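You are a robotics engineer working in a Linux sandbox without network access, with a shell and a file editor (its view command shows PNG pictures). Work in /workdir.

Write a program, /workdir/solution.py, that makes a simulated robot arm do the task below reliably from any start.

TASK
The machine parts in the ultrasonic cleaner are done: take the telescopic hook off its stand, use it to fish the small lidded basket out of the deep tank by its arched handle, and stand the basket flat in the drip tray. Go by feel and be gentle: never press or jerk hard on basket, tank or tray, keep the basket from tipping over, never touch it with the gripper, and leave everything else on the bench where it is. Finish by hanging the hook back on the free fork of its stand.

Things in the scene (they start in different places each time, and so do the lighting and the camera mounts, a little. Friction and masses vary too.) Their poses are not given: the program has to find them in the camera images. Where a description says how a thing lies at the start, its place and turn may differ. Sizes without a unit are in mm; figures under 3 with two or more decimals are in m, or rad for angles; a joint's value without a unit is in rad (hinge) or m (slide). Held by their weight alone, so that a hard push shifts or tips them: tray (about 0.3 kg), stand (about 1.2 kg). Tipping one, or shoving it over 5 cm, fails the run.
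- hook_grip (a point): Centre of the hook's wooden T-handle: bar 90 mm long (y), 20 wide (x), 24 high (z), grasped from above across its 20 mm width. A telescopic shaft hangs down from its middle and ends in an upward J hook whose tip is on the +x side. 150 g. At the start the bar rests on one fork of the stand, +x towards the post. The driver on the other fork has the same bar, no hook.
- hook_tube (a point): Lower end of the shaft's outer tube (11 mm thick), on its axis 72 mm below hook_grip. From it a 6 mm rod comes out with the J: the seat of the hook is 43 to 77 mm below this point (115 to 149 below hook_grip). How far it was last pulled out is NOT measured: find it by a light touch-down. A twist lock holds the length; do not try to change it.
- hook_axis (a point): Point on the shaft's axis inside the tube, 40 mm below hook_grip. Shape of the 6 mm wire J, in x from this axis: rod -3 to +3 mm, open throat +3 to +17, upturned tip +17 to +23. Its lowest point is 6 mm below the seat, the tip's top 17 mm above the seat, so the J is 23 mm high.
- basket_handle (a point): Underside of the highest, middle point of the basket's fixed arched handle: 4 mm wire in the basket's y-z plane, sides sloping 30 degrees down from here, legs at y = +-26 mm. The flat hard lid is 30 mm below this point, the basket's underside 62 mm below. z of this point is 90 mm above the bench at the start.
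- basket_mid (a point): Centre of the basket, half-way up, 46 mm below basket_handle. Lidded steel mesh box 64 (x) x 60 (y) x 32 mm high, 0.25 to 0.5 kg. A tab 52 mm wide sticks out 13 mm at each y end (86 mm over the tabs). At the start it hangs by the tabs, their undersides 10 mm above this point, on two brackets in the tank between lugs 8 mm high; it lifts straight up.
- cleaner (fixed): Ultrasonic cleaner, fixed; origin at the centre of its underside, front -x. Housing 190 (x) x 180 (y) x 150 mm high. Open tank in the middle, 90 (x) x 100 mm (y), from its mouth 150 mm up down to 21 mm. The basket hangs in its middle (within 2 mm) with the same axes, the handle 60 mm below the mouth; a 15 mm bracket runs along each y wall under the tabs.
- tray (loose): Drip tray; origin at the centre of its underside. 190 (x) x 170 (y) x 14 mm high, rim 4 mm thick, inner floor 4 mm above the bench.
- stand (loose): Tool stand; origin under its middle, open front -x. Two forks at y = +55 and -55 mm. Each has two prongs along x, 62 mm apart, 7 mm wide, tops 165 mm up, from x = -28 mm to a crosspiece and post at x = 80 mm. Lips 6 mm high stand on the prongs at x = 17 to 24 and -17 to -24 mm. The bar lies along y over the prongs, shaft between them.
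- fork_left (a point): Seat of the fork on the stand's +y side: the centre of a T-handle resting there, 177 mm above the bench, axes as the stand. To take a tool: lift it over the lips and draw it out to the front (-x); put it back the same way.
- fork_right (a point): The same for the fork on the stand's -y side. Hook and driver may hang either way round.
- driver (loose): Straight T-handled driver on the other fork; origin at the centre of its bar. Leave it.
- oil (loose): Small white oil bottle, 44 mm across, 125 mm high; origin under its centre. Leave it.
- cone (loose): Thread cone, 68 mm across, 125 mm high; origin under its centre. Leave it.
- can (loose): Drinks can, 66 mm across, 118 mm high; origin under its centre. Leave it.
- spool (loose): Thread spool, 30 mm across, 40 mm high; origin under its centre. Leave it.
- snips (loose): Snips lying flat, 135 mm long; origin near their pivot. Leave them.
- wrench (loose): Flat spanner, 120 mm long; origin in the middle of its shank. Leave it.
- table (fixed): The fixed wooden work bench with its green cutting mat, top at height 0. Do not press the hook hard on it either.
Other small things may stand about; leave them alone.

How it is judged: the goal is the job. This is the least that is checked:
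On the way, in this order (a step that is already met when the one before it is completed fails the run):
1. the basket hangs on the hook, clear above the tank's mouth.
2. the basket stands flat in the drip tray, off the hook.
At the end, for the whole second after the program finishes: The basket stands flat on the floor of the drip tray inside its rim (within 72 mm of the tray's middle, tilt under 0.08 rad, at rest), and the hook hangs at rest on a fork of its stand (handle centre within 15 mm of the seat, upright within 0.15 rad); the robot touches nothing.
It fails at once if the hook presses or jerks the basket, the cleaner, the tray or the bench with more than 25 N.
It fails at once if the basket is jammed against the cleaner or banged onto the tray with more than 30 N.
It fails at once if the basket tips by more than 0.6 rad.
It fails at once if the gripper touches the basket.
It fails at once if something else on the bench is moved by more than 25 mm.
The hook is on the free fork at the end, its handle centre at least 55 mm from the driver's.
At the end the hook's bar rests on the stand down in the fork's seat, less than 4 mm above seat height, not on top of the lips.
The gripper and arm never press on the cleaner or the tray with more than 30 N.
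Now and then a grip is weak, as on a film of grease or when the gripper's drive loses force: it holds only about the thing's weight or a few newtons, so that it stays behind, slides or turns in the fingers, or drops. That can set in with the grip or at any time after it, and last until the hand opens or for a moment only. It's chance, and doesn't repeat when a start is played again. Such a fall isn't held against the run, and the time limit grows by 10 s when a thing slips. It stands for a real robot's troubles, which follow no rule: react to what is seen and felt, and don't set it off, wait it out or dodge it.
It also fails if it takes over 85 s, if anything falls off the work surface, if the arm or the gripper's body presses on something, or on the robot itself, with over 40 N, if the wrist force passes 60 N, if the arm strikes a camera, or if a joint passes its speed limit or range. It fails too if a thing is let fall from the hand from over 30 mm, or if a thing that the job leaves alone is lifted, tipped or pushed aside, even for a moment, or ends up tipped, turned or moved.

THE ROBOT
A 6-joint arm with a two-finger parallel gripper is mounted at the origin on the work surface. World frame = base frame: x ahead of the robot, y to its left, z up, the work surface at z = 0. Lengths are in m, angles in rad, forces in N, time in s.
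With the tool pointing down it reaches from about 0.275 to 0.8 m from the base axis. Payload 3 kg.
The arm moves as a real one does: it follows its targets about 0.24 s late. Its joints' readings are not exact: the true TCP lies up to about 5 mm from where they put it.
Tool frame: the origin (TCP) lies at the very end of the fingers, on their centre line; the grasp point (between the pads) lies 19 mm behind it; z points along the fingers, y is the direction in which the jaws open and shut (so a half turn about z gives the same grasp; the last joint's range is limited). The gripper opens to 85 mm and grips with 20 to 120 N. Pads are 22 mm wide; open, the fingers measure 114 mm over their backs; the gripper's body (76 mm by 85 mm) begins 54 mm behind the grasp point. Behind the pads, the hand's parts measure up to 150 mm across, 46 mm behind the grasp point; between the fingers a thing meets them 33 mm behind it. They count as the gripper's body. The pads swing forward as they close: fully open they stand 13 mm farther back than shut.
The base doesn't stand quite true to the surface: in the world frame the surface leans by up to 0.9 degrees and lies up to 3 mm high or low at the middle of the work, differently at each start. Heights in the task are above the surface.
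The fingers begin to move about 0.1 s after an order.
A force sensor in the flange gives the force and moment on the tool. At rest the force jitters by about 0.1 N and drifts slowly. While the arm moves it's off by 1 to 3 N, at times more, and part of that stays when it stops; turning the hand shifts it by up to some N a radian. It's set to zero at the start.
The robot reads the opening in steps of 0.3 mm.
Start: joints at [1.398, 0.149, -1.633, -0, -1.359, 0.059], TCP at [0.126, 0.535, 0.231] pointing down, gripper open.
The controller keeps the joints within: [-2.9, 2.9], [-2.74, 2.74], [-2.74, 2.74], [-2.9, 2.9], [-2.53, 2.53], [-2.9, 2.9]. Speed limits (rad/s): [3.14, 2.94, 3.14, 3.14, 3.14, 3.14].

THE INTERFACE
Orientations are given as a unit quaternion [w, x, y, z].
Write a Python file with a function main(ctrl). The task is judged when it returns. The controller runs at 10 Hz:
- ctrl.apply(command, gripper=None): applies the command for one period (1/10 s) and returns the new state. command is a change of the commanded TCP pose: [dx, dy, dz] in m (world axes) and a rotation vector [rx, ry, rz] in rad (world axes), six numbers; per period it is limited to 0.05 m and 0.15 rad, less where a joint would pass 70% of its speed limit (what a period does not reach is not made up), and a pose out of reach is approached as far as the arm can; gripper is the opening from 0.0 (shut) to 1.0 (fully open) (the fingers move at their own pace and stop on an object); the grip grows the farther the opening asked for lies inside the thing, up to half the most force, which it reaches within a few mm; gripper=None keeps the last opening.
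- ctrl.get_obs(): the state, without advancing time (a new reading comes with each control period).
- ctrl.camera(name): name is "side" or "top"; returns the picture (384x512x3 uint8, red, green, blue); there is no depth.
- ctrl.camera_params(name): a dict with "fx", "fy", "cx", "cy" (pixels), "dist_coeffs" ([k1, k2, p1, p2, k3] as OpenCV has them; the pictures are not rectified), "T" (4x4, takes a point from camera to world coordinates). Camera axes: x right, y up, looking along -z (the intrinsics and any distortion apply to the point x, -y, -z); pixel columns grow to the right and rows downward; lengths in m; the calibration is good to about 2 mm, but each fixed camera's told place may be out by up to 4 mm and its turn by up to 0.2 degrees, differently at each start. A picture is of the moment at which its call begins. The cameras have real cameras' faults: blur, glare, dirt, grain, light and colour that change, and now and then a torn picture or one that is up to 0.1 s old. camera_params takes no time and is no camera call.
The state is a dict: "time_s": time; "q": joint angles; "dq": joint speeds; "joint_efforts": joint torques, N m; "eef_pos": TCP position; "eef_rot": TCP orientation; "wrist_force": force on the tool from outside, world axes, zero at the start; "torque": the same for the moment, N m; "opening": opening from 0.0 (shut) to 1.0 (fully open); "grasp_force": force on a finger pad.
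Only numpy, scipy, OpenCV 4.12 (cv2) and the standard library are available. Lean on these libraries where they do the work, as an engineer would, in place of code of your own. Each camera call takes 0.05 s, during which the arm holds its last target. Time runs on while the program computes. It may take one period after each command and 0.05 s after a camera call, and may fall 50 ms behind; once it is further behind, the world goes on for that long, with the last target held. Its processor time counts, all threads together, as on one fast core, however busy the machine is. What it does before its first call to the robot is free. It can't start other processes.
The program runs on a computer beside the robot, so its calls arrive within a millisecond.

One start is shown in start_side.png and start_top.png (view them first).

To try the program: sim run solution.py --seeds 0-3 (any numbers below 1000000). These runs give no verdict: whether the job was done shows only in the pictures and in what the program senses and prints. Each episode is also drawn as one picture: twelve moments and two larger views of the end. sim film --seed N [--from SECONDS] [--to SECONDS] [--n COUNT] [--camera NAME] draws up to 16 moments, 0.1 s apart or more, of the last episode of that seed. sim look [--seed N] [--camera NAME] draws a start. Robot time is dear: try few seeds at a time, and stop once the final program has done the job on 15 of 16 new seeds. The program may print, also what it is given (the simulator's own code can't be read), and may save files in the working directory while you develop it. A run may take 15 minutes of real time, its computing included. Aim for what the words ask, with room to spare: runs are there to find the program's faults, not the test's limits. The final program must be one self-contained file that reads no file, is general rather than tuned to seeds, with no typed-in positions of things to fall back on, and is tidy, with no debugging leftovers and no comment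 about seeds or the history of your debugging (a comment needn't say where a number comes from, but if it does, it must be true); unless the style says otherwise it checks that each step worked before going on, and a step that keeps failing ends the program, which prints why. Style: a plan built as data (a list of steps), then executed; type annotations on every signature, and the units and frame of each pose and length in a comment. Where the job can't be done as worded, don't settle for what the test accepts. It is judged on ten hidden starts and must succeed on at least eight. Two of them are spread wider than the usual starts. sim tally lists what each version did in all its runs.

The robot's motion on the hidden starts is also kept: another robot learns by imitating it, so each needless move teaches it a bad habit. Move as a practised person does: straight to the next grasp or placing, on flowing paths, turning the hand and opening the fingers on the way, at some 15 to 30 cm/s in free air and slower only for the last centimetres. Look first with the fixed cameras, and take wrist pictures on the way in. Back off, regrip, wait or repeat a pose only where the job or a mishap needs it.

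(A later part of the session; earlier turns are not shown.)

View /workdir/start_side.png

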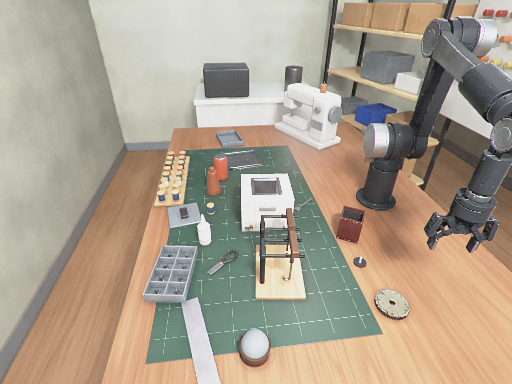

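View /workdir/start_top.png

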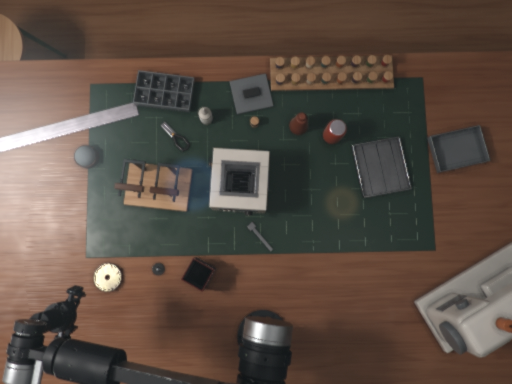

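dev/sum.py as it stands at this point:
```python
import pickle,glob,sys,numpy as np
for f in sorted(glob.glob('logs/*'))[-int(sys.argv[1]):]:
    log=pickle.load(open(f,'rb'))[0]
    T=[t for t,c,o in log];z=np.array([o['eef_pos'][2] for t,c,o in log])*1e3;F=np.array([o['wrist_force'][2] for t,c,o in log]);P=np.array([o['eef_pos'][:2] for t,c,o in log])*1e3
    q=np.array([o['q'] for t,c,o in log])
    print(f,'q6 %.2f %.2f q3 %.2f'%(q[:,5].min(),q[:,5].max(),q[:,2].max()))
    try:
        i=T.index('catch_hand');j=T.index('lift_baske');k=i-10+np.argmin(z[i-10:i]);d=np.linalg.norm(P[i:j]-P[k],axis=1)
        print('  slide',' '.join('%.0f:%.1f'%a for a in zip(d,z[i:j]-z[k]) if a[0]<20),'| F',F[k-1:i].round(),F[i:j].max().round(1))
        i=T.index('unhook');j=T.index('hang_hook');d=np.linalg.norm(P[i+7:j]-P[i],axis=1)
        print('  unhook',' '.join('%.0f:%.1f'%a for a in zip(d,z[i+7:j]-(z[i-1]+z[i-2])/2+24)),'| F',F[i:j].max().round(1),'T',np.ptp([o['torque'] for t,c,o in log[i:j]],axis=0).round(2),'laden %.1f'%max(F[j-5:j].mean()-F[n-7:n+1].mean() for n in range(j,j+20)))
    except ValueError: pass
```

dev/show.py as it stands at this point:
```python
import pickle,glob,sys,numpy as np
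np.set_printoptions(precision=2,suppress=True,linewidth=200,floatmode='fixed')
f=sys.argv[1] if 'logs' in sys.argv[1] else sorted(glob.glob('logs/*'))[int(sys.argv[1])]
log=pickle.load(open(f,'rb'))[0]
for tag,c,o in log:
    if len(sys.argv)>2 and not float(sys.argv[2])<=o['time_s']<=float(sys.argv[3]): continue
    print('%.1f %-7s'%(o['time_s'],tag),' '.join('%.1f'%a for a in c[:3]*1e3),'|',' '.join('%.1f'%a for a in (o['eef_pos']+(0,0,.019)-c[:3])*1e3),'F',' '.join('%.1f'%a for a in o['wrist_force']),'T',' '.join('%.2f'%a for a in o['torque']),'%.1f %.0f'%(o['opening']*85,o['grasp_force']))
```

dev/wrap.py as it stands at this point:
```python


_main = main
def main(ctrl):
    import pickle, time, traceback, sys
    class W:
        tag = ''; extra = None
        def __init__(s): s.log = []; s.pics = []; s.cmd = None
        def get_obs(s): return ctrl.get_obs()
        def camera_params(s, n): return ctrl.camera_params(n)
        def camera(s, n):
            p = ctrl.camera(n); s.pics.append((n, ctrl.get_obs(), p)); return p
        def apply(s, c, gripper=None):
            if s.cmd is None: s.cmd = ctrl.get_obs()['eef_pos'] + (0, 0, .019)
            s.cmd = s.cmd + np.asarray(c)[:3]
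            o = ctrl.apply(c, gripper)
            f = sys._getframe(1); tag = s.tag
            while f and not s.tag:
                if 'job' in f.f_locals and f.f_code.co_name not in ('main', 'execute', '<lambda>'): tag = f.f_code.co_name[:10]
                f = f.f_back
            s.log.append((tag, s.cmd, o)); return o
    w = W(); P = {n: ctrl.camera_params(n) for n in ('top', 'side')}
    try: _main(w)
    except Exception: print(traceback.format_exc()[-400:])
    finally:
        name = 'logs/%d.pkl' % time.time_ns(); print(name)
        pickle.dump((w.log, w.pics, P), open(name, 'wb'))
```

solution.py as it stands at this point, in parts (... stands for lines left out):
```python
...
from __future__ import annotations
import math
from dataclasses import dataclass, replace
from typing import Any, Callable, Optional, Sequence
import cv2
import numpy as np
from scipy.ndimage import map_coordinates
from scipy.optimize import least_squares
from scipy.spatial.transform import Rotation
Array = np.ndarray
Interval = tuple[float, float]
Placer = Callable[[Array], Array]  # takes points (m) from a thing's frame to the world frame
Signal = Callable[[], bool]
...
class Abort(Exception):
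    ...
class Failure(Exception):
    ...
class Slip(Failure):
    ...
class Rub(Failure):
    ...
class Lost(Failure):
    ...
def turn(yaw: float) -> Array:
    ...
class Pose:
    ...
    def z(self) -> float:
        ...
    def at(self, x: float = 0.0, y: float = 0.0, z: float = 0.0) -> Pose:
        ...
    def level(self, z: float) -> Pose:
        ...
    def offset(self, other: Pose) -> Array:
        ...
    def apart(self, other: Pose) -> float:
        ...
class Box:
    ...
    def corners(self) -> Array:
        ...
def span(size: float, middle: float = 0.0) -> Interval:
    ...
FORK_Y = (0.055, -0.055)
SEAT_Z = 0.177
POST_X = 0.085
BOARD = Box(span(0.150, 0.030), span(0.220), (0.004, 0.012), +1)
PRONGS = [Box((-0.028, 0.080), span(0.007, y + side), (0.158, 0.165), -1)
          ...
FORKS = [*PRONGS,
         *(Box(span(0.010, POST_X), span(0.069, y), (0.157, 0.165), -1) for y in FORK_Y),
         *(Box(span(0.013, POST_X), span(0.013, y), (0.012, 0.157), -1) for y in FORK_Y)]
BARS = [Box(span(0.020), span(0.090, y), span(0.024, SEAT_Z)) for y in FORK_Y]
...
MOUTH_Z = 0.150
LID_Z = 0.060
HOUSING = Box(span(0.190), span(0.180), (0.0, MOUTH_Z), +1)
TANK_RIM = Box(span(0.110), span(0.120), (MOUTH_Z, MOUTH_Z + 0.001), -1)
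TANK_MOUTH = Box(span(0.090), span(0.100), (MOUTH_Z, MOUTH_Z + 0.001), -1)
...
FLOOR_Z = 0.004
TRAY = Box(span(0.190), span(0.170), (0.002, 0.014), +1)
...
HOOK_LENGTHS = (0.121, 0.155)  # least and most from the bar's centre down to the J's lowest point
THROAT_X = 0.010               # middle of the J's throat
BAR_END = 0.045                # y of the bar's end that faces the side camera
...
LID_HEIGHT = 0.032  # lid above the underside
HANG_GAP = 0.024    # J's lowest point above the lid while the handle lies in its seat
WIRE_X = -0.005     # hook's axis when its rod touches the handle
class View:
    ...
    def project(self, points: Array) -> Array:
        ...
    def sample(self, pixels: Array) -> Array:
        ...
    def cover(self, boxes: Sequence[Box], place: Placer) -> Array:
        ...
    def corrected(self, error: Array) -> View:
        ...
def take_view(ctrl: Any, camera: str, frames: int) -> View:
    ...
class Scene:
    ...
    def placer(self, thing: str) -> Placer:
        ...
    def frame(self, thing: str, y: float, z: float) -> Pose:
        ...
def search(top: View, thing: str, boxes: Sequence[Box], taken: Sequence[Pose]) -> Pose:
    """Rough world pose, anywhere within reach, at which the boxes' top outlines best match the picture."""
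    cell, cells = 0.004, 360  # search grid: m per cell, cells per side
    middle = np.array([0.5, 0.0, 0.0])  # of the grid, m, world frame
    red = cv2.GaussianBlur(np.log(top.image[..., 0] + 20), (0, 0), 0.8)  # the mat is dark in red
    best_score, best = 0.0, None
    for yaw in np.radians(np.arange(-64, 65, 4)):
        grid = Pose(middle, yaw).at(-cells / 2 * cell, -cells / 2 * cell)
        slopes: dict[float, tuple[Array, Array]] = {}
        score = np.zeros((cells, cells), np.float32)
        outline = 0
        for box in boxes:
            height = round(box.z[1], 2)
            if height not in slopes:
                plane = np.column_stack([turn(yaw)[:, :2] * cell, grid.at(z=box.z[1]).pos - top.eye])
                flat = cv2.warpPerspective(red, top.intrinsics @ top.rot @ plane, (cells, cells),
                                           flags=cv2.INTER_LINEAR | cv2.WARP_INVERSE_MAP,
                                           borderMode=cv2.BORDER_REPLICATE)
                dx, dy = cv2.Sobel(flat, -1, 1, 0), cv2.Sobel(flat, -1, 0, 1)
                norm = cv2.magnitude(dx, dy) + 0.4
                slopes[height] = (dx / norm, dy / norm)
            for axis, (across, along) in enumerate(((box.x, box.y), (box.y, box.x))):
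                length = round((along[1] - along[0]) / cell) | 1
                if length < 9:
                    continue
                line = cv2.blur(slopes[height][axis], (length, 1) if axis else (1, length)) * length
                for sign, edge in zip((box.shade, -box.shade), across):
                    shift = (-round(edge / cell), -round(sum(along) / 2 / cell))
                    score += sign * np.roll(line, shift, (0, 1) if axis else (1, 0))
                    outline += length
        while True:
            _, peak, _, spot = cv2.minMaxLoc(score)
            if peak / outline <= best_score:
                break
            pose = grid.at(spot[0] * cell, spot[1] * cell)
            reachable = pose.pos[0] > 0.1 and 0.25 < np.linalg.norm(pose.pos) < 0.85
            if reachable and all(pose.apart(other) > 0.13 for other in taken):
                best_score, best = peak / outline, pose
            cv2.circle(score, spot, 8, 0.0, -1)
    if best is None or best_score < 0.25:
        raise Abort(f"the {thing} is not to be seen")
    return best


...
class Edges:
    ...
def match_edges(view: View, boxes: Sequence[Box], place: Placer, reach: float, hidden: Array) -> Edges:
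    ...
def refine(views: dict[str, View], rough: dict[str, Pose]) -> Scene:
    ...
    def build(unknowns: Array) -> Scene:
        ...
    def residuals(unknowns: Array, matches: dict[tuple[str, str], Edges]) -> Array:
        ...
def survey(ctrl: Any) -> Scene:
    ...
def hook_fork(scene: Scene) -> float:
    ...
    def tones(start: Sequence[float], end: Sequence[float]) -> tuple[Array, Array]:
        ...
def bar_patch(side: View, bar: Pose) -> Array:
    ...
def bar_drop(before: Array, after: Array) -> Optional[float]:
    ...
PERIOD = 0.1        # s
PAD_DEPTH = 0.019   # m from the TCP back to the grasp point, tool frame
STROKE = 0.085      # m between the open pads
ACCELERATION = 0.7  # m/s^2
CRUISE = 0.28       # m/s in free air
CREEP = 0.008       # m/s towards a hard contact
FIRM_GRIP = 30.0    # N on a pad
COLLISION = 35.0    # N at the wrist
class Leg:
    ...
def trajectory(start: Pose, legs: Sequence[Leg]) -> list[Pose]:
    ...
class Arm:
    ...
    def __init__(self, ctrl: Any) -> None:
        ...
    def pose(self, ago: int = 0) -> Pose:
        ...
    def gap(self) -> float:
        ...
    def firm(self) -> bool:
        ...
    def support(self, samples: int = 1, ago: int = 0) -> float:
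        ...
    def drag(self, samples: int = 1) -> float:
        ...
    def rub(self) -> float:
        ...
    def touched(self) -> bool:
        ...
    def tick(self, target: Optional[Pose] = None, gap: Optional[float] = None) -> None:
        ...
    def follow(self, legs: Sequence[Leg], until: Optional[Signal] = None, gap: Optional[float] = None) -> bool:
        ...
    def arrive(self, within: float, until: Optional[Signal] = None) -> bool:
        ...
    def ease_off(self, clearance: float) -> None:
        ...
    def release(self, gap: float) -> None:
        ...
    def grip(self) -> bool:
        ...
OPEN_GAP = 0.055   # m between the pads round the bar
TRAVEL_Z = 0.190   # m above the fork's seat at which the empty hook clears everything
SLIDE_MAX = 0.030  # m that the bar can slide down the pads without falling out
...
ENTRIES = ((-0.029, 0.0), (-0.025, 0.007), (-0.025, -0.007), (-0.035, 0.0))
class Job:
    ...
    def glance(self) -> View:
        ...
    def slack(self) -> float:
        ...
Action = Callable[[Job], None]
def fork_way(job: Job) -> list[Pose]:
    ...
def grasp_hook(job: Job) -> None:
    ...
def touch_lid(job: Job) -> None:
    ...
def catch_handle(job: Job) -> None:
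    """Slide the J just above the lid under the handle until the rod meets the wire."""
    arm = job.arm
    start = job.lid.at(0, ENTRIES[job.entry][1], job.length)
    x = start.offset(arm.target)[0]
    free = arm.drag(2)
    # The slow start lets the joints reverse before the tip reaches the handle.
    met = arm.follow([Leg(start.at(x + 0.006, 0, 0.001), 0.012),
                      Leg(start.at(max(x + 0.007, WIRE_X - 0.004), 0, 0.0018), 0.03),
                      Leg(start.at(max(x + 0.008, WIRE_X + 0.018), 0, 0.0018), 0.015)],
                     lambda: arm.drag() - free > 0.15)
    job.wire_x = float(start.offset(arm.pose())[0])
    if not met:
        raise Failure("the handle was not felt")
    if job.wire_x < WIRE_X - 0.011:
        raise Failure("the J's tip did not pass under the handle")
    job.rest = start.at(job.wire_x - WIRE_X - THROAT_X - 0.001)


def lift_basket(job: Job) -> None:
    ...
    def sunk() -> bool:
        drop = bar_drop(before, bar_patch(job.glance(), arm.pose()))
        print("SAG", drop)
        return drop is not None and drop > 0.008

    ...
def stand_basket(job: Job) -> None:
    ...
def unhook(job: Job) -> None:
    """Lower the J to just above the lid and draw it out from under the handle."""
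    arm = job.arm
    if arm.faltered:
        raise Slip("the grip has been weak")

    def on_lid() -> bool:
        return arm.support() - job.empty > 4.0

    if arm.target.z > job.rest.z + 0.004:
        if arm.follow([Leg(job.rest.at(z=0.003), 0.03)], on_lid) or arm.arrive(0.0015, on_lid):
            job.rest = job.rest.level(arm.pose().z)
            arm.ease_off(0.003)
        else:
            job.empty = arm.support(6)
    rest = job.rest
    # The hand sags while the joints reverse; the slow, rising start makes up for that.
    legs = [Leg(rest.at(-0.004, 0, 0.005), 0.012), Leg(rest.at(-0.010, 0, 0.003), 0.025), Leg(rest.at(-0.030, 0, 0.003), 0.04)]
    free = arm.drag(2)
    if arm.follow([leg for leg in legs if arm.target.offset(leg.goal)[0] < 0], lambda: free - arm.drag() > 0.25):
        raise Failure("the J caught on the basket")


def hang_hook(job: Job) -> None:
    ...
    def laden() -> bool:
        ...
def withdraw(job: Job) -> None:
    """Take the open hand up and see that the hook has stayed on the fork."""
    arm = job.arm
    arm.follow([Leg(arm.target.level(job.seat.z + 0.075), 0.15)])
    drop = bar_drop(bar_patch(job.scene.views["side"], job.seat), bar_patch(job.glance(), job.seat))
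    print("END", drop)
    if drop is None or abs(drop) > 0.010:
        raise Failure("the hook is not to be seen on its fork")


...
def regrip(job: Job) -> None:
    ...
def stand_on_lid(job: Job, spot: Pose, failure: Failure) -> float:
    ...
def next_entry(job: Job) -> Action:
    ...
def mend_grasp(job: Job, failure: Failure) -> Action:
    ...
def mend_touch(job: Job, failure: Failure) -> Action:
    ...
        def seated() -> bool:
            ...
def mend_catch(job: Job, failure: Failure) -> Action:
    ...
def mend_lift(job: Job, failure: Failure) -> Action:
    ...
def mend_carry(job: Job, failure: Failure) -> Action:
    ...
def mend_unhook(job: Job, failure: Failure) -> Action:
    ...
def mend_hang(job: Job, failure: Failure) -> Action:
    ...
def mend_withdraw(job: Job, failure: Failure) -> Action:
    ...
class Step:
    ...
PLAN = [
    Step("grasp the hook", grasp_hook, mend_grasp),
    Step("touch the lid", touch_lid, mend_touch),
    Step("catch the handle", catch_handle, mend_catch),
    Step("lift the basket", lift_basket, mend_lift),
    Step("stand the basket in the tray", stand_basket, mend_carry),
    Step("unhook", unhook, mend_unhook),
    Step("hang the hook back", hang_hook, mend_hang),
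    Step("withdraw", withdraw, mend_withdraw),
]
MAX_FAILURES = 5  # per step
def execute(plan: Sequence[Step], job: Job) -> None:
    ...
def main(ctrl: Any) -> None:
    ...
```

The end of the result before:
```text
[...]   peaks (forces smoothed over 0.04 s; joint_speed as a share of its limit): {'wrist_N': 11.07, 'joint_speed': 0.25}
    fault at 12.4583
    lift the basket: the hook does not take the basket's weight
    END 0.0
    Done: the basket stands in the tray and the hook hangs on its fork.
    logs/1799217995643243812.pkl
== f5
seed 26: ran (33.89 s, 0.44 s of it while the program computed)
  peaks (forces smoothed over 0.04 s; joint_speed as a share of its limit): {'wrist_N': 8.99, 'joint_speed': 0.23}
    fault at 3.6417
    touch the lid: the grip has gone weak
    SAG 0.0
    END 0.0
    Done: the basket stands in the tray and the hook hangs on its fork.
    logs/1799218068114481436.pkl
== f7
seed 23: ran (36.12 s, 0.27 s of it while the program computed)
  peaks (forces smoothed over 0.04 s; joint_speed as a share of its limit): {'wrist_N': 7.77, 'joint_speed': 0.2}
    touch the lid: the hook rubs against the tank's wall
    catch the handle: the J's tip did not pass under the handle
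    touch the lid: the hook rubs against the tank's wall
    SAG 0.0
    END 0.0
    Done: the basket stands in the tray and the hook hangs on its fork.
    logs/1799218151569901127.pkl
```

```bash
cd /workdir; python3 - <<'E'
s=open('solution.py').read()
def rep(a,b):
    global s
    assert s.count(a)==1,a
    s=s.replace(a,b)
rep('        print("SAG", drop)\n','')
rep('''    drop = bar_drop(bar_patch(job.scene.views["side"], job.seat), bar_patch(job.glance(), job.seat))
    print("END", drop)
    if drop is None or abs(drop) > 0.010:''','''    if bar_drop(bar_patch(job.scene.views["side"], job.seat), bar_patch(job.glance(), job.seat)) is None:''')
rep('''    free = arm.drag(2)
    # The slow start''','''    free = arm.drag(2) - min(arm.rub(), 0.0)  # N m; coming clear of the wall is not a contact
    # The slow start''')
rep("np.arange(-64, 65, 4)","np.arange(-76, 77, 4)")
open('solution.py','w').write(s)
w=open('dev/wrap.py').read()
w=w.replace("tag = f.f_code.co_name[:10]","tag = f.f_code.co_name[:10]; s.extra = f.f_locals['job']")
w=w.replace("print(name)","j = w.extra; print(name, 'len %.0f wire %.1f w %.1f' % (j.length*1e3, j.wire_x*1e3+5, j.weight), [(np.round(p.pos[:2],2).tolist(), round(p.yaw*57.3)) for p in j.scene.poses.values()])")
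open('dev/wrap.py','w').write(w)
E
cat solution.py dev/wrap.py > t1.py; sim run t1.py --seeds 100-107 | grep -v -e drawn -e printed;python3 dev/sum.py 8
```

```text
seed 100: ran (29.47 s, 0.62 s of it while the program computed)
  peaks (forces smoothed over 0.04 s; joint_speed as a share of its limit): {'wrist_N': 9.15, 'joint_speed': 0.28}
    Done: the basket stands in the tray and the hook hangs on its fork.
    logs/1799218282087597744.pkl len 149 wire 2.1 w 4.2 [([0.64, -0.1], -36), ([0.42, 0.39], 18), ([0.49, -0.45], -23)]
seed 101: ran (28.84 s, 0.59 s of it while the program computed)
  peaks (forces smoothed over 0.04 s; joint_speed as a share of its limit): {'wrist_N': 11.1, 'joint_speed': 0.25}
    Done: the basket stands in the tray and the hook hangs on its fork.
    logs/1799218279938744105.pkl len 149 wire 2.7 w 4.0 [([0.48, -0.12], -26), ([0.49, 0.41], 15), ([0.55, -0.39], 10)]
seed 102: ran (30.19 s, 0.44 s of it while the program computed)
  peaks (forces smoothed over 0.04 s; joint_speed as a share of its limit): {'wrist_N': 11.56, 'joint_speed': 0.23}
    Done: the basket stands in the tray and the hook hangs on its fork.
    logs/1799218283022637266.pkl len 141 wire 5.7 w 2.9 [([0.49, 0.08], -5), ([0.49, 0.34], 7), ([0.55, -0.41], -21)]
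seed 103: ran (30.63 s, 0.28 s of it while the program computed)
  peaks (forces smoothed over 0.04 s; joint_speed as a share of its limit): {'wrist_N': 17.93, 'joint_speed': 0.26}
    touch the lid: the grip has gone weak
    Done: the basket stands in the tray and the hook hangs on its fork.
    logs/1799218288004739866.pkl len 137 wire 1.0 w 2.8 [([0.46, 0.1], 13), ([0.43, 0.35], 1), ([0.41, -0.26], 32)]
seed 104: ran (29.61 s, 0.36 s of it while the program computed)
  peaks (forces smoothed over 0.04 s; joint_speed as a share of its limit): {'wrist_N': 8.84, 'joint_speed': 0.24}
    Done: the basket stands in the tray and the hook hangs on its fork.
    logs/1799218373459684906.pkl len 138 wire 10.0 w 2.7 [([0.48, 0.06], 13), ([0.46, 0.33], -2), ([0.54, -0.2], 2)]
seed 105: ran (31.02 s, 0.28 s of it while the program computed)
  peaks (forces smoothed over 0.04 s; joint_speed as a share of its limit): {'wrist_N': 9.31, 'joint_speed': 0.25}
    Done: the basket stands in the tray and the hook hangs on its fork.
    logs/1799218383255213798.pkl len 132 wire -0.6 w 4.6 [([0.47, -0.04], 9), ([0.38, 0.38], -5), ([0.43, -0.39], 21)]
seed 106: ran (32.71 s, 0.26 s of it while the program computed)
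  peaks (forces smoothed over 0.04 s; joint_speed as a share of its limit): {'wrist_N': 9.9, 'joint_speed': 0.18}
    Done: the basket stands in the tray and the hook hangs on its fork.
    logs/1799218384617659596.pkl len 119 wire 0.8 w 4.1 [([0.56, -0.14], -32), ([0.49, 0.27], -22), ([0.54, -0.42], -18)]
seed 107: ran (34.37 s, 0.57 s of it while the program computed)
  peaks (forces smoothed over 0.04 s; joint_speed as a share of its limit): {'wrist_N': 9.27, 'joint_speed': 0.3}
    touch the lid: the grip has gone weak
    Done: the basket stands in the tray and the hook hangs on its fork.
    logs/1799218400268858516.pkl len 156 wire 0.5 w 4.8 [([0.57, 0.01], 33), ([0.44, 0.29], 3), ([0.54, -0.27], -23)]
8 run
logs/1799218279938744105.pkl q6 -1.70 0.06 q3 -1.05
  slide 2:3.0 0:3.0 1:3.0 1:3.0 2:3.2 3:3.2 5:2.7 7:2.2 10:2.2 13:2.2 16:2.3 18:2.3 | F [ 9.  8. -1. -1. -2.] -0.7
  unhook 0:4.8 0:4.1 0:3.9 1:3.4 2:2.4 3:1.0 4:0.2 5:1.6 7:3.0 9:3.5 12:3.4 15:3.4 19:3.6 23:3.8 | F -0.5 T [0.07 0.05 0.04] laden 0.9
logs/1799218282087597744.pkl q6 -1.65 0.06 q3 -1.07
  slide 2:2.6 0:2.5 0:2.6 0:2.7 2:4.0 4:3.7 6:2.7 8:2.2 11:2.1 14:2.1 16:2.2 18:2.2 | F [ 5.  6.  6.  0. -0. -1.] -0.5
  unhook 1:4.8 0:4.1 0:3.9 1:3.4 2:2.4 3:1.1 4:0.3 5:1.6 7:3.0 9:3.4 12:3.4 15:3.4 19:3.5 23:3.6 | F -0.2 T [0.04 0.03 0.03] laden 0.7
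logs/1799218283022637266.pkl q6 -2.10 0.06 q3 -1.01
  slide 2:2.8 0:2.8 1:2.8 1:2.8 2:3.3 4:3.6 5:2.9 7:2.3 10:2.1 13:2.1 16:2.2 18:2.3 | F [ 5.  7.  7. -1. -1. -2.] -0.8
  unhook 0:4.8 0:4.1 0:4.0 1:3.5 1:2.6 3:1.4 4:0.4 5:1.3 7:2.7 9:3.3 12:3.4 15:3.4 19:3.5 23:3.6 | F 0.1 T [0.02 0.11 0.02] laden 0.6
logs/1799218288004739866.pkl q6 -2.35 0.06 q3 -1.62
  slide 2:3.1 0:3.1 0:3.1 1:3.1 2:3.1 4:2.7 5:2.2 7:1.9 10:2.0 12:2.0 15:2.2 18:2.3 20:2.3 | F [ 9.  9. -1. -2. -2.] -1.2
  unhook 0:4.8 0:4.1 0:3.8 0:3.7 1:3.2 2:2.6 3:2.0 5:2.4 6:3.2 9:3.5 12:3.5 15:3.5 19:3.5 23:3.6 | F -1.1 T [0.06 0.06 0.04] laden 0.5
logs/1799218373459684906.pkl q6 -2.12 0.06 q3 -1.40
  slide 2:2.9 0:2.9 1:2.9 1:2.9 2:3.3 4:2.9 5:2.3 7:2.0 10:2.0 13:2.1 15:2.1 18:2.3 20:2.2 | F [ 7.  8.  8.  0. -2. -2.] -1.2
  unhook 0:4.8 0:4.1 0:3.9 1:3.6 1:2.9 2:2.0 4:1.2 5:2.0 7:3.1 9:3.4 12:3.4 15:3.5 19:3.5 23:3.6 | F -0.7 T [0.03 0.04 0.03] laden 0.2
logs/1799218383255213798.pkl q6 -2.46 0.06 q3 -1.40
  slide 2:3.1 0:3.0 0:3.0 1:3.0 2:3.4 4:3.0 5:2.3 7:2.1 9:2.1 12:2.2 15:2.3 18:2.4 20:2.4 | F [ 8.  9.  9. -0. -2. -2.] -0.9
  unhook 1:4.8 1:4.2 0:3.9 1:3.7 1:3.3 2:2.6 3:2.0 5:1.6 7:2.5 9:3.1 12:3.4 15:3.4 19:3.6 23:3.6 | F -0.6 T [0.04 0.04 0.05] laden 0.7
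logs/1799218384617659596.pkl q6 -1.62 0.06 q3 -1.07
  slide 1:6.2 1:6.1 2:6.2 2:5.0 2:2.4 2:0.6 4:0.9 7:1.6 10:1.8 14:2.0 17:2.1 19:2.2 | F [ 3.  7.  7.  6. -1. -1. -2.] -0.3
  unhook 0:4.7 0:4.1 0:3.8 1:3.4 2:2.3 3:0.9 4:1.1 6:1.5 7:2.4 9:3.1 12:3.2 15:3.3 19:3.4 23:3.6 | F 3.3 T [0.08 0.11 0.04] laden 0.7
logs/1799218400268858516.pkl q6 -2.47 0.06 q3 -1.21
  slide 1:4.7 1:4.7 2:4.7 2:4.7 2:4.6 2:2.7 3:1.3 7:1.8 11:2.3 14:2.5 18:2.7 19:2.8 | F [ 9.  0.  4.  4.  3. -2. -1. -1.] -0.4
  unhook 0:4.8 0:4.1 1:3.9 1:3.6 1:3.1 2:2.4 3:1.8 5:1.3 7:2.1 9:2.9 11:3.2 15:3.3 19:3.4 22:3.5 | F -0.5 T [0.05 0.09 0.07] laden 0.4
```

```bash
cd /workdir; python3 dev/show.py logs/1799218288004739866.pkl 3.2 7; echo; python3 dev/show.py logs/1799218400268858516.pkl 3.5 16 | awk '$NF<50 || NR%5==0 || $2!="touch_lid"' | awk 'NR<14 || NR%3==0 || $(NF-1)>20 || $12>1'
```

View /workdir/pics/part_1_15.png

```bash
cd /workdir; ls -t pics | head -9
```

```text
3.3 grasp_hook 428.3 298.3 178.1 | 0.1 0.5 1.6 F 0.4 0.6 0.1 T 0.02 -0.03 0.01 41.9 0
3.4 grasp_hook 428.3 298.3 178.1 | 0.2 0.4 1.2 F 4.3 0.6 0.8 T 0.05 -0.49 0.02 26.9 1
3.5 grasp_hook 428.3 298.3 178.1 | 0.4 0.5 1.3 F -0.6 0.3 14.5 T -0.05 0.08 -0.02 19.0 61
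3.6 touch_lid 428.3 298.3 181.6 | 0.3 0.5 -2.3 F -0.9 0.3 14.2 T 0.03 0.11 -0.01 19.0 61
3.7 touch_lid 428.3 298.3 191.8 | 0.3 0.5 -12.6 F 0.1 0.3 3.4 T 0.03 -0.10 0.00 19.0 60
3.8 touch_lid 428.3 298.3 203.7 | -0.6 -0.2 -24.6 F 0.8 0.7 -0.1 T 0.09 -0.11 0.02 19.8 13
3.9 mend_touch 428.3 298.3 179.1 | -2.9 -2.0 4.2 F 1.7 0.1 -1.5 T -0.02 -0.27 -0.03 19.8 10
4.0 mend_touch 428.3 298.3 178.1 | -1.8 -1.1 9.0 F 0.2 0.0 -2.2 T 0.00 0.01 0.00 18.8 63
4.1 mend_touch 428.3 298.3 178.1 | 0.5 0.7 9.0 F -0.6 0.4 -2.5 T 0.00 0.06 0.02 18.8 63
4.2 mend_touch 428.3 298.3 178.1 | 2.1 2.0 8.1 F -0.1 0.7 -1.6 T 0.05 0.00 0.03 18.8 63
4.3 mend_touch 428.3 298.3 178.1 | 1.6 1.6 6.6 F -1.1 2.5 13.4 T -0.22 0.12 -0.00 18.8 65
4.4 mend_touch 429.8 299.8 186.7 | 0.2 0.1 -2.0 F -2.2 1.3 14.7 T -0.48 0.38 -0.06 18.8 65
4.5 mend_touch 429.8 299.8 186.7 | 0.0 -0.0 -2.7 F 0.1 0.6 0.3 T 0.03 -0.01 0.02 32.0 0
4.6 grasp_hook 429.5 299.4 184.8 | -0.3 -0.1 -1.3 F -0.1 0.8 0.1 T 0.02 0.01 0.01 46.7 0
4.7 grasp_hook 428.6 298.6 180.0 | -0.3 -0.0 3.4 F -0.0 0.1 -0.1 T 0.01 -0.00 0.00 55.1 0
4.8 grasp_hook 428.3 298.3 178.1 | 0.1 0.4 5.1 F 0.4 0.6 0.2 T 0.01 -0.01 0.02 55.1 0
4.9 grasp_hook 428.3 298.3 178.1 | 0.0 0.4 4.5 F -0.0 -0.1 -0.1 T 0.01 0.00 -0.00 55.1 0
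5.0 grasp_hook 428.3 298.3 178.1 | 1.2 1.2 4.1 F 0.3 -0.1 -0.1 T 0.00 0.00 0.00 55.1 0
5.1 grasp_hook 428.3 298.3 178.1 | 1.8 1.7 3.7 F -0.2 -0.3 -0.1 T -0.01 0.01 -0.00 41.9 0
5.2 grasp_hook 428.3 298.3 178.1 | 1.0 1.1 2.3 F 0.5 0.1 0.1 T 0.01 -0.02 -0.00 26.9 0
5.3 grasp_hook 428.3 298.3 178.1 | 0.8 0.9 2.0 F -0.9 0.4 18.3 T -0.03 0.20 -0.03 19.0 61
5.4 touch_lid 428.3 298.3 181.6 | 0.8 0.9 -1.6 F -0.8 0.7 17.7 T 0.03 0.24 -0.02 19.0 61
5.5 touch_lid 428.3 298.3 191.8 | 0.8 0.9 -11.7 F -0.9 0.6 17.8 T 0.05 0.24 -0.02 19.0 61
5.6 touch_lid 428.3 298.3 203.7 | 0.5 0.7 -23.6 F 2.6 1.3 6.3 T 0.21 -0.35 0.01 19.0 60
5.7 touch_lid 428.3 298.3 215.7 | -2.5 -1.7 -32.7 F -0.5 0.4 -2.9 T 0.02 0.02 0.01 19.0 59
5.8 touch_lid 427.2 298.2 229.9 | -1.0 -1.4 -34.8 F -0.5 0.9 -2.7 T 0.02 0.01 -0.00 19.0 59
5.9 touch_lid 420.7 298.1 248.3 | 6.9 -0.2 -37.3 F 0.5 1.3 -2.8 T 0.03 0.01 0.02 19.0 59
6.0 touch_lid 409.5 298.0 264.9 | 17.0 -0.8 -37.8 F -0.0 0.0 -2.9 T 0.01 0.02 0.02 19.0 59
6.1 touch_lid 398.8 297.8 285.8 | 23.3 -2.4 -42.2 F 0.4 0.1 -1.3 T 0.01 -0.01 0.01 19.0 59
6.2 touch_lid 393.6 297.7 310.1 | 20.5 -2.9 -48.9 F 0.1 0.1 -2.4 T 0.00 -0.01 -0.01 19.0 59
6.3 touch_lid 393.3 297.5 332.8 | 12.7 -2.9 -51.2 F -0.7 0.4 -2.2 T 0.02 0.06 0.02 19.0 59
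6.4 touch_lid 394.1 293.1 348.8 | 6.9 1.6 -44.8 F 0.8 0.5 -2.6 T 0.01 0.05 -0.00 19.0 59
6.5 touch_lid 395.7 283.4 359.6 | 2.9 10.2 -34.9 F 1.3 0.8 -2.2 T 0.01 0.01 0.00 19.0 59
6.6 touch_lid 398.5 267.2 366.3 | -1.8 24.2 -25.0 F -0.1 0.5 -1.8 T 0.05 0.04 -0.02 19.0 59
6.7 touch_lid 402.6 243.2 368.1 | -6.0 40.1 -14.7 F -0.6 1.0 -1.5 T 0.10 0.05 0.02 19.0 59
6.8 touch_lid 407.2 215.9 368.1 | -7.8 52.8 -5.9 F -1.0 0.5 -1.3 T 0.10 0.04 0.03 19.0 59
6.9 touch_lid 411.9 188.7 368.1 | -7.1 60.7 1.8 F -0.4 2.0 -0.7 T 0.09 0.00 0.05 19.0 59
7.0 touch_lid 416.6 161.4 368.1 | -7.3 63.5 4.0 F -0.4 1.2 -2.1 T 0.04 0.04 0.02 19.0 59

3.6 grasp_hook 443.1 241.1 174.5 | -0.2 0.4 4.3 F 1.9 0.6 -0.2 T -0.03 0.02 0.10 55.1 0
3.7 grasp_hook 443.1 241.1 174.5 | -0.0 0.4 2.3 F 1.3 1.2 0.2 T -0.04 0.01 0.10 55.1 0
3.8 grasp_hook 443.1 241.1 174.5 | 0.1 0.5 1.6 F 1.0 1.1 0.5 T -0.03 0.00 0.09 41.9 0
3.9 grasp_hook 443.1 241.1 174.5 | 0.2 0.4 1.1 F 1.3 1.3 0.8 T -0.04 0.01 0.11 26.9 0
4.0 grasp_hook 443.1 241.1 174.5 | 0.4 0.5 1.2 F 1.3 1.2 9.5 T -0.06 0.16 0.12 19.3 59
4.5 touch_lid 442.1 241.1 226.3 | -1.1 -1.0 -34.1 F 1.3 -0.0 -1.7 T 0.03 0.03 0.07 19.0 59
5.0 touch_lid 408.3 239.0 329.1 | 12.4 -2.8 -51.2 F 2.1 0.7 -1.2 T -0.03 0.08 0.11 19.0 59
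5.5 touch_lid 446.4 168.2 364.5 | -23.5 45.9 -6.5 F 0.6 2.6 -1.2 T 0.02 0.06 0.10 19.8 10
6.0 touch_lid 484.4 97.6 364.5 | -25.0 46.4 5.2 F 2.0 3.2 -2.2 T 0.00 0.06 0.11 19.0 63
6.5 touch_lid 538.2 -2.2 353.1 | -21.5 40.2 16.2 F 1.5 1.3 -1.0 T -0.07 0.03 0.14 19.0 63
7.0 touch_lid 541.3 -7.8 295.0 | -0.2 1.8 27.8 F 1.1 0.8 -2.5 T -0.04 0.02 0.12 19.0 63
7.5 touch_lid 541.3 -7.8 251.3 | 0.3 0.4 20.1 F 1.7 1.6 -0.7 T -0.03 -0.01 0.09 19.0 63
8.0 touch_lid 541.3 -7.8 245.9 | 0.2 0.3 3.0 F 2.5 2.0 -0.6 T -0.05 -0.00 0.14 19.0 63
8.5 touch_lid 541.3 -7.8 241.9 | 0.1 0.3 2.4 F 1.8 1.3 -0.8 T -0.06 -0.00 0.11 19.0 63
9.0 touch_lid 541.3 -7.8 237.9 | 0.1 0.3 2.3 F 1.5 1.9 -1.1 T -0.05 -0.02 0.13 19.0 63
9.5 touch_lid 541.3 -7.8 234.0 | 0.1 0.3 2.3 F 1.8 2.1 -1.1 T -0.05 0.02 0.16 19.0 63
10.0 touch_lid 541.3 -7.8 230.0 | 0.1 0.3 2.3 F 1.6 2.3 -1.6 T -0.03 0.04 0.13 19.0 63
10.5 touch_lid 541.3 -7.8 226.0 | 0.1 0.3 2.3 F 1.0 1.8 -1.7 T -0.03 0.02 0.10 19.0 63
11.0 touch_lid 541.3 -7.8 222.0 | 0.1 0.3 2.3 F 1.6 1.9 -0.9 T -0.04 0.00 0.13 19.0 63
11.5 touch_lid 541.3 -7.8 218.1 | 0.1 0.3 2.3 F 1.9 1.9 -1.4 T -0.04 0.01 0.12 19.0 63
12.0 touch_lid 541.3 -7.8 214.1 | 0.1 0.3 2.4 F 1.4 1.9 -0.8 T -0.04 0.00 0.14 19.0 63
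12.5 touch_lid 541.4 -7.6 214.5 | 0.3 0.1 -0.7 F 1.3 1.2 0.3 T -0.03 0.01 0.10 25.9 0
13.0 touch_lid 541.7 -7.5 214.8 | -1.7 -0.1 3.2 F 1.6 1.9 -1.5 T -0.04 0.04 0.12 19.0 60
13.2 catch_hand 542.5 -7.0 214.9 | -1.5 -0.6 3.5 F 1.0 2.2 -1.4 T -0.04 0.04 0.13 19.0 60
13.3 catch_hand 543.5 -6.3 215.1 | -0.5 -1.2 3.5 F 1.9 2.4 -1.3 T -0.07 0.02 0.16 19.0 60
13.4 catch_hand 544.6 -5.7 215.2 | -0.9 -1.7 3.3 F 1.3 2.3 -1.2 T -0.04 0.00 0.15 19.0 60
13.5 catch_hand 545.6 -5.0 215.3 | -1.6 -2.4 3.2 F 1.5 2.3 -1.0 T -0.06 -0.00 0.13 19.0 60
13.6 catch_hand 546.6 -4.4 215.5 | -2.5 -3.0 2.9 F 1.1 2.0 -0.4 T -0.05 -0.00 0.13 19.0 60
13.7 catch_hand 548.6 -3.1 215.6 | -4.8 -4.3 0.8 F 1.3 1.4 -1.1 T -0.03 0.01 0.10 19.0 60
13.8 catch_hand 551.1 -1.5 215.8 | -6.3 -4.9 -0.8 F 1.7 1.5 -1.0 T -0.05 0.02 0.13 19.0 60
13.9 catch_hand 553.6 0.1 216.0 | -5.8 -4.6 -0.5 F 2.0 1.7 -1.0 T -0.05 0.03 0.12 19.0 60
14.0 catch_hand 556.1 1.8 216.2 | -5.2 -4.0 -0.1 F 1.5 1.9 -2.0 T -0.03 0.05 0.12 19.0 60
14.1 catch_hand 558.3 3.2 216.3 | -4.4 -3.4 -0.0 F 1.9 1.3 -1.8 T -0.03 0.02 0.11 19.0 60
14.2 catch_hand 559.5 4.0 216.3 | -2.8 -2.4 0.2 F 1.5 2.5 -1.2 T -0.04 0.01 0.15 19.0 60
14.3 catch_hand 560.8 4.8 216.3 | -2.7 -1.9 0.3 F 0.9 1.7 -1.1 T -0.04 0.01 0.11 19.0 60
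14.4 catch_hand 562.0 5.6 216.3 | -2.7 -1.6 0.4 F 1.6 1.4 -1.4 T -0.04 0.02 0.10 19.0 60
14.5 catch_hand 563.3 6.4 216.3 | -2.6 -1.6 0.4 F 1.3 1.7 -1.5 T -0.03 0.02 0.11 19.0 60
14.6 catch_hand 564.6 7.2 216.3 | -2.7 -1.6 0.5 F 0.6 1.8 -1.5 T -0.23 0.25 0.14 19.0 60
14.7 lift_baske 556.8 2.2 216.3 | 6.0 4.1 0.4 F 1.5 1.9 -1.4 T -0.11 0.15 0.14 19.0 60
14.8 lift_baske 556.8 2.2 219.2 | 5.8 4.1 -2.6 F 1.8 2.8 -1.6 T -0.06 0.03 0.18 19.0 60
14.9 lift_baske 556.8 2.2 223.9 | 3.9 4.0 -7.2 F 1.3 2.4 -1.8 T -0.04 0.03 0.14 19.0 60
15.0 lift_baske 556.8 2.2 228.6 | 2.1 3.9 -9.3 F 2.3 2.9 -1.9 T -0.04 0.05 0.16 19.0 60
15.1 lift_baske 556.8 2.2 232.0 | 0.2 3.5 -9.3 F 2.0 2.3 -1.6 T -0.04 0.05 0.17 19.0 60
15.2 lift_baske 556.8 2.2 234.8 | -1.8 2.2 -9.8 F 2.1 2.2 -2.1 T -0.03 0.05 0.14 19.0 60
15.3 lift_baske 556.8 2.2 237.6 | -2.5 1.2 -9.6 F 1.8 2.2 -2.1 T -0.03 0.08 0.14 19.0 60
15.4 lift_baske 556.8 2.2 240.5 | -1.3 0.7 -7.9 F 1.6 1.6 -1.6 T -0.03 0.05 0.12 19.0 60
15.5 lift_baske 556.8 2.2 243.3 | -0.5 0.4 -6.9 F 2.5 1.6 -4.1 T -0.33 -0.14 0.14 19.0 60
15.6 lift_baske 556.8 2.2 246.1 | -0.8 0.3 -7.0 F 2.2 2.0 -6.8 T -0.05 0.15 0.14 19.0 59
15.7 lift_baske 556.8 2.2 248.9 | -0.7 0.3 -6.9 F 1.7 1.8 -6.5 T -0.04 0.12 0.13 19.0 59
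15.8 lift_baske 556.8 2.2 251.7 | -0.3 0.2 -6.5 F 1.9 2.6 -6.3 T -0.11 0.07 0.16 19.0 59
15.9 lift_baske 556.8 2.2 254.6 | -0.1 0.3 -6.2 F 1.8 2.4 -5.9 T -0.09 0.04 0.16 19.0 59
```

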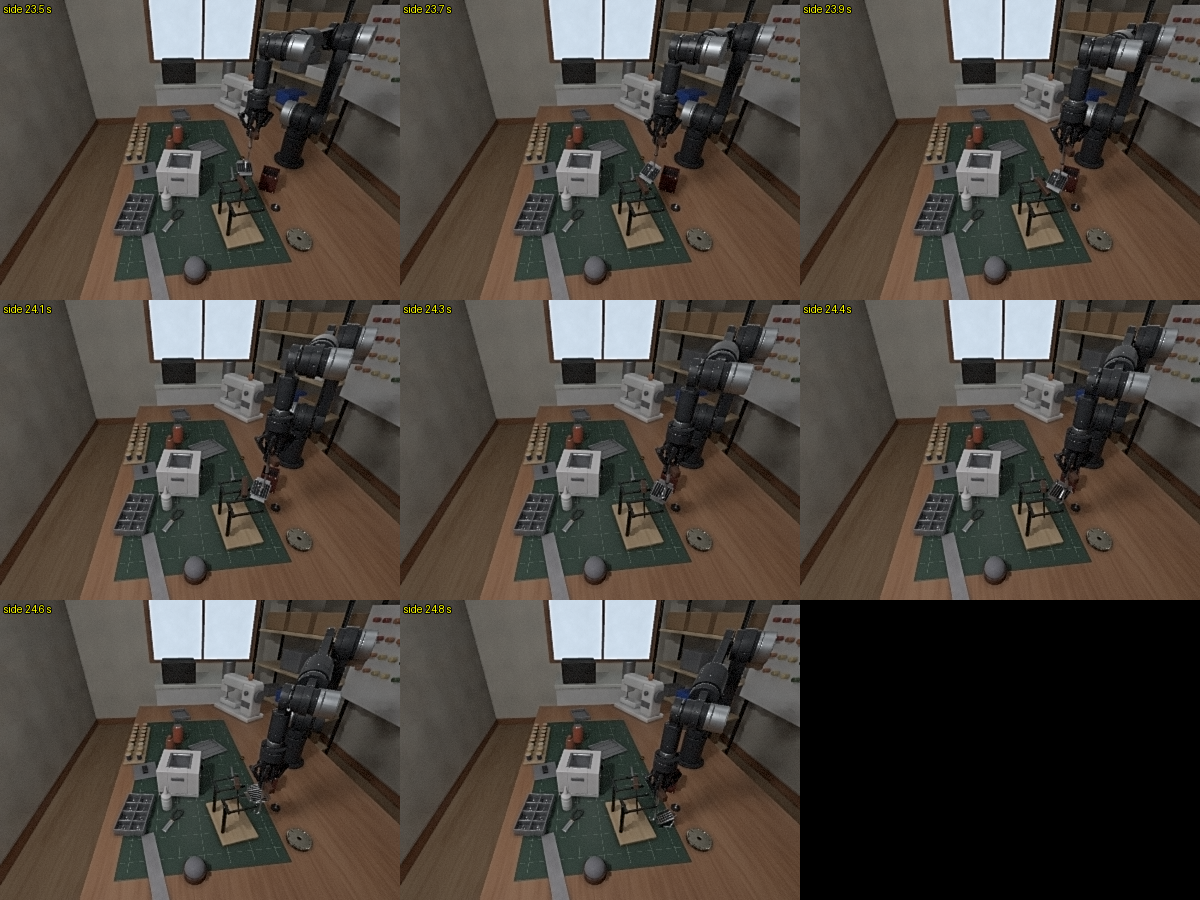

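```text
film_57_107.png
film_57_106.png
film_57_105.png
film_57_104.png
film_57_103.png
film_57_102.png
film_57_101.png
film_57_100.png
film_49_23.png
```

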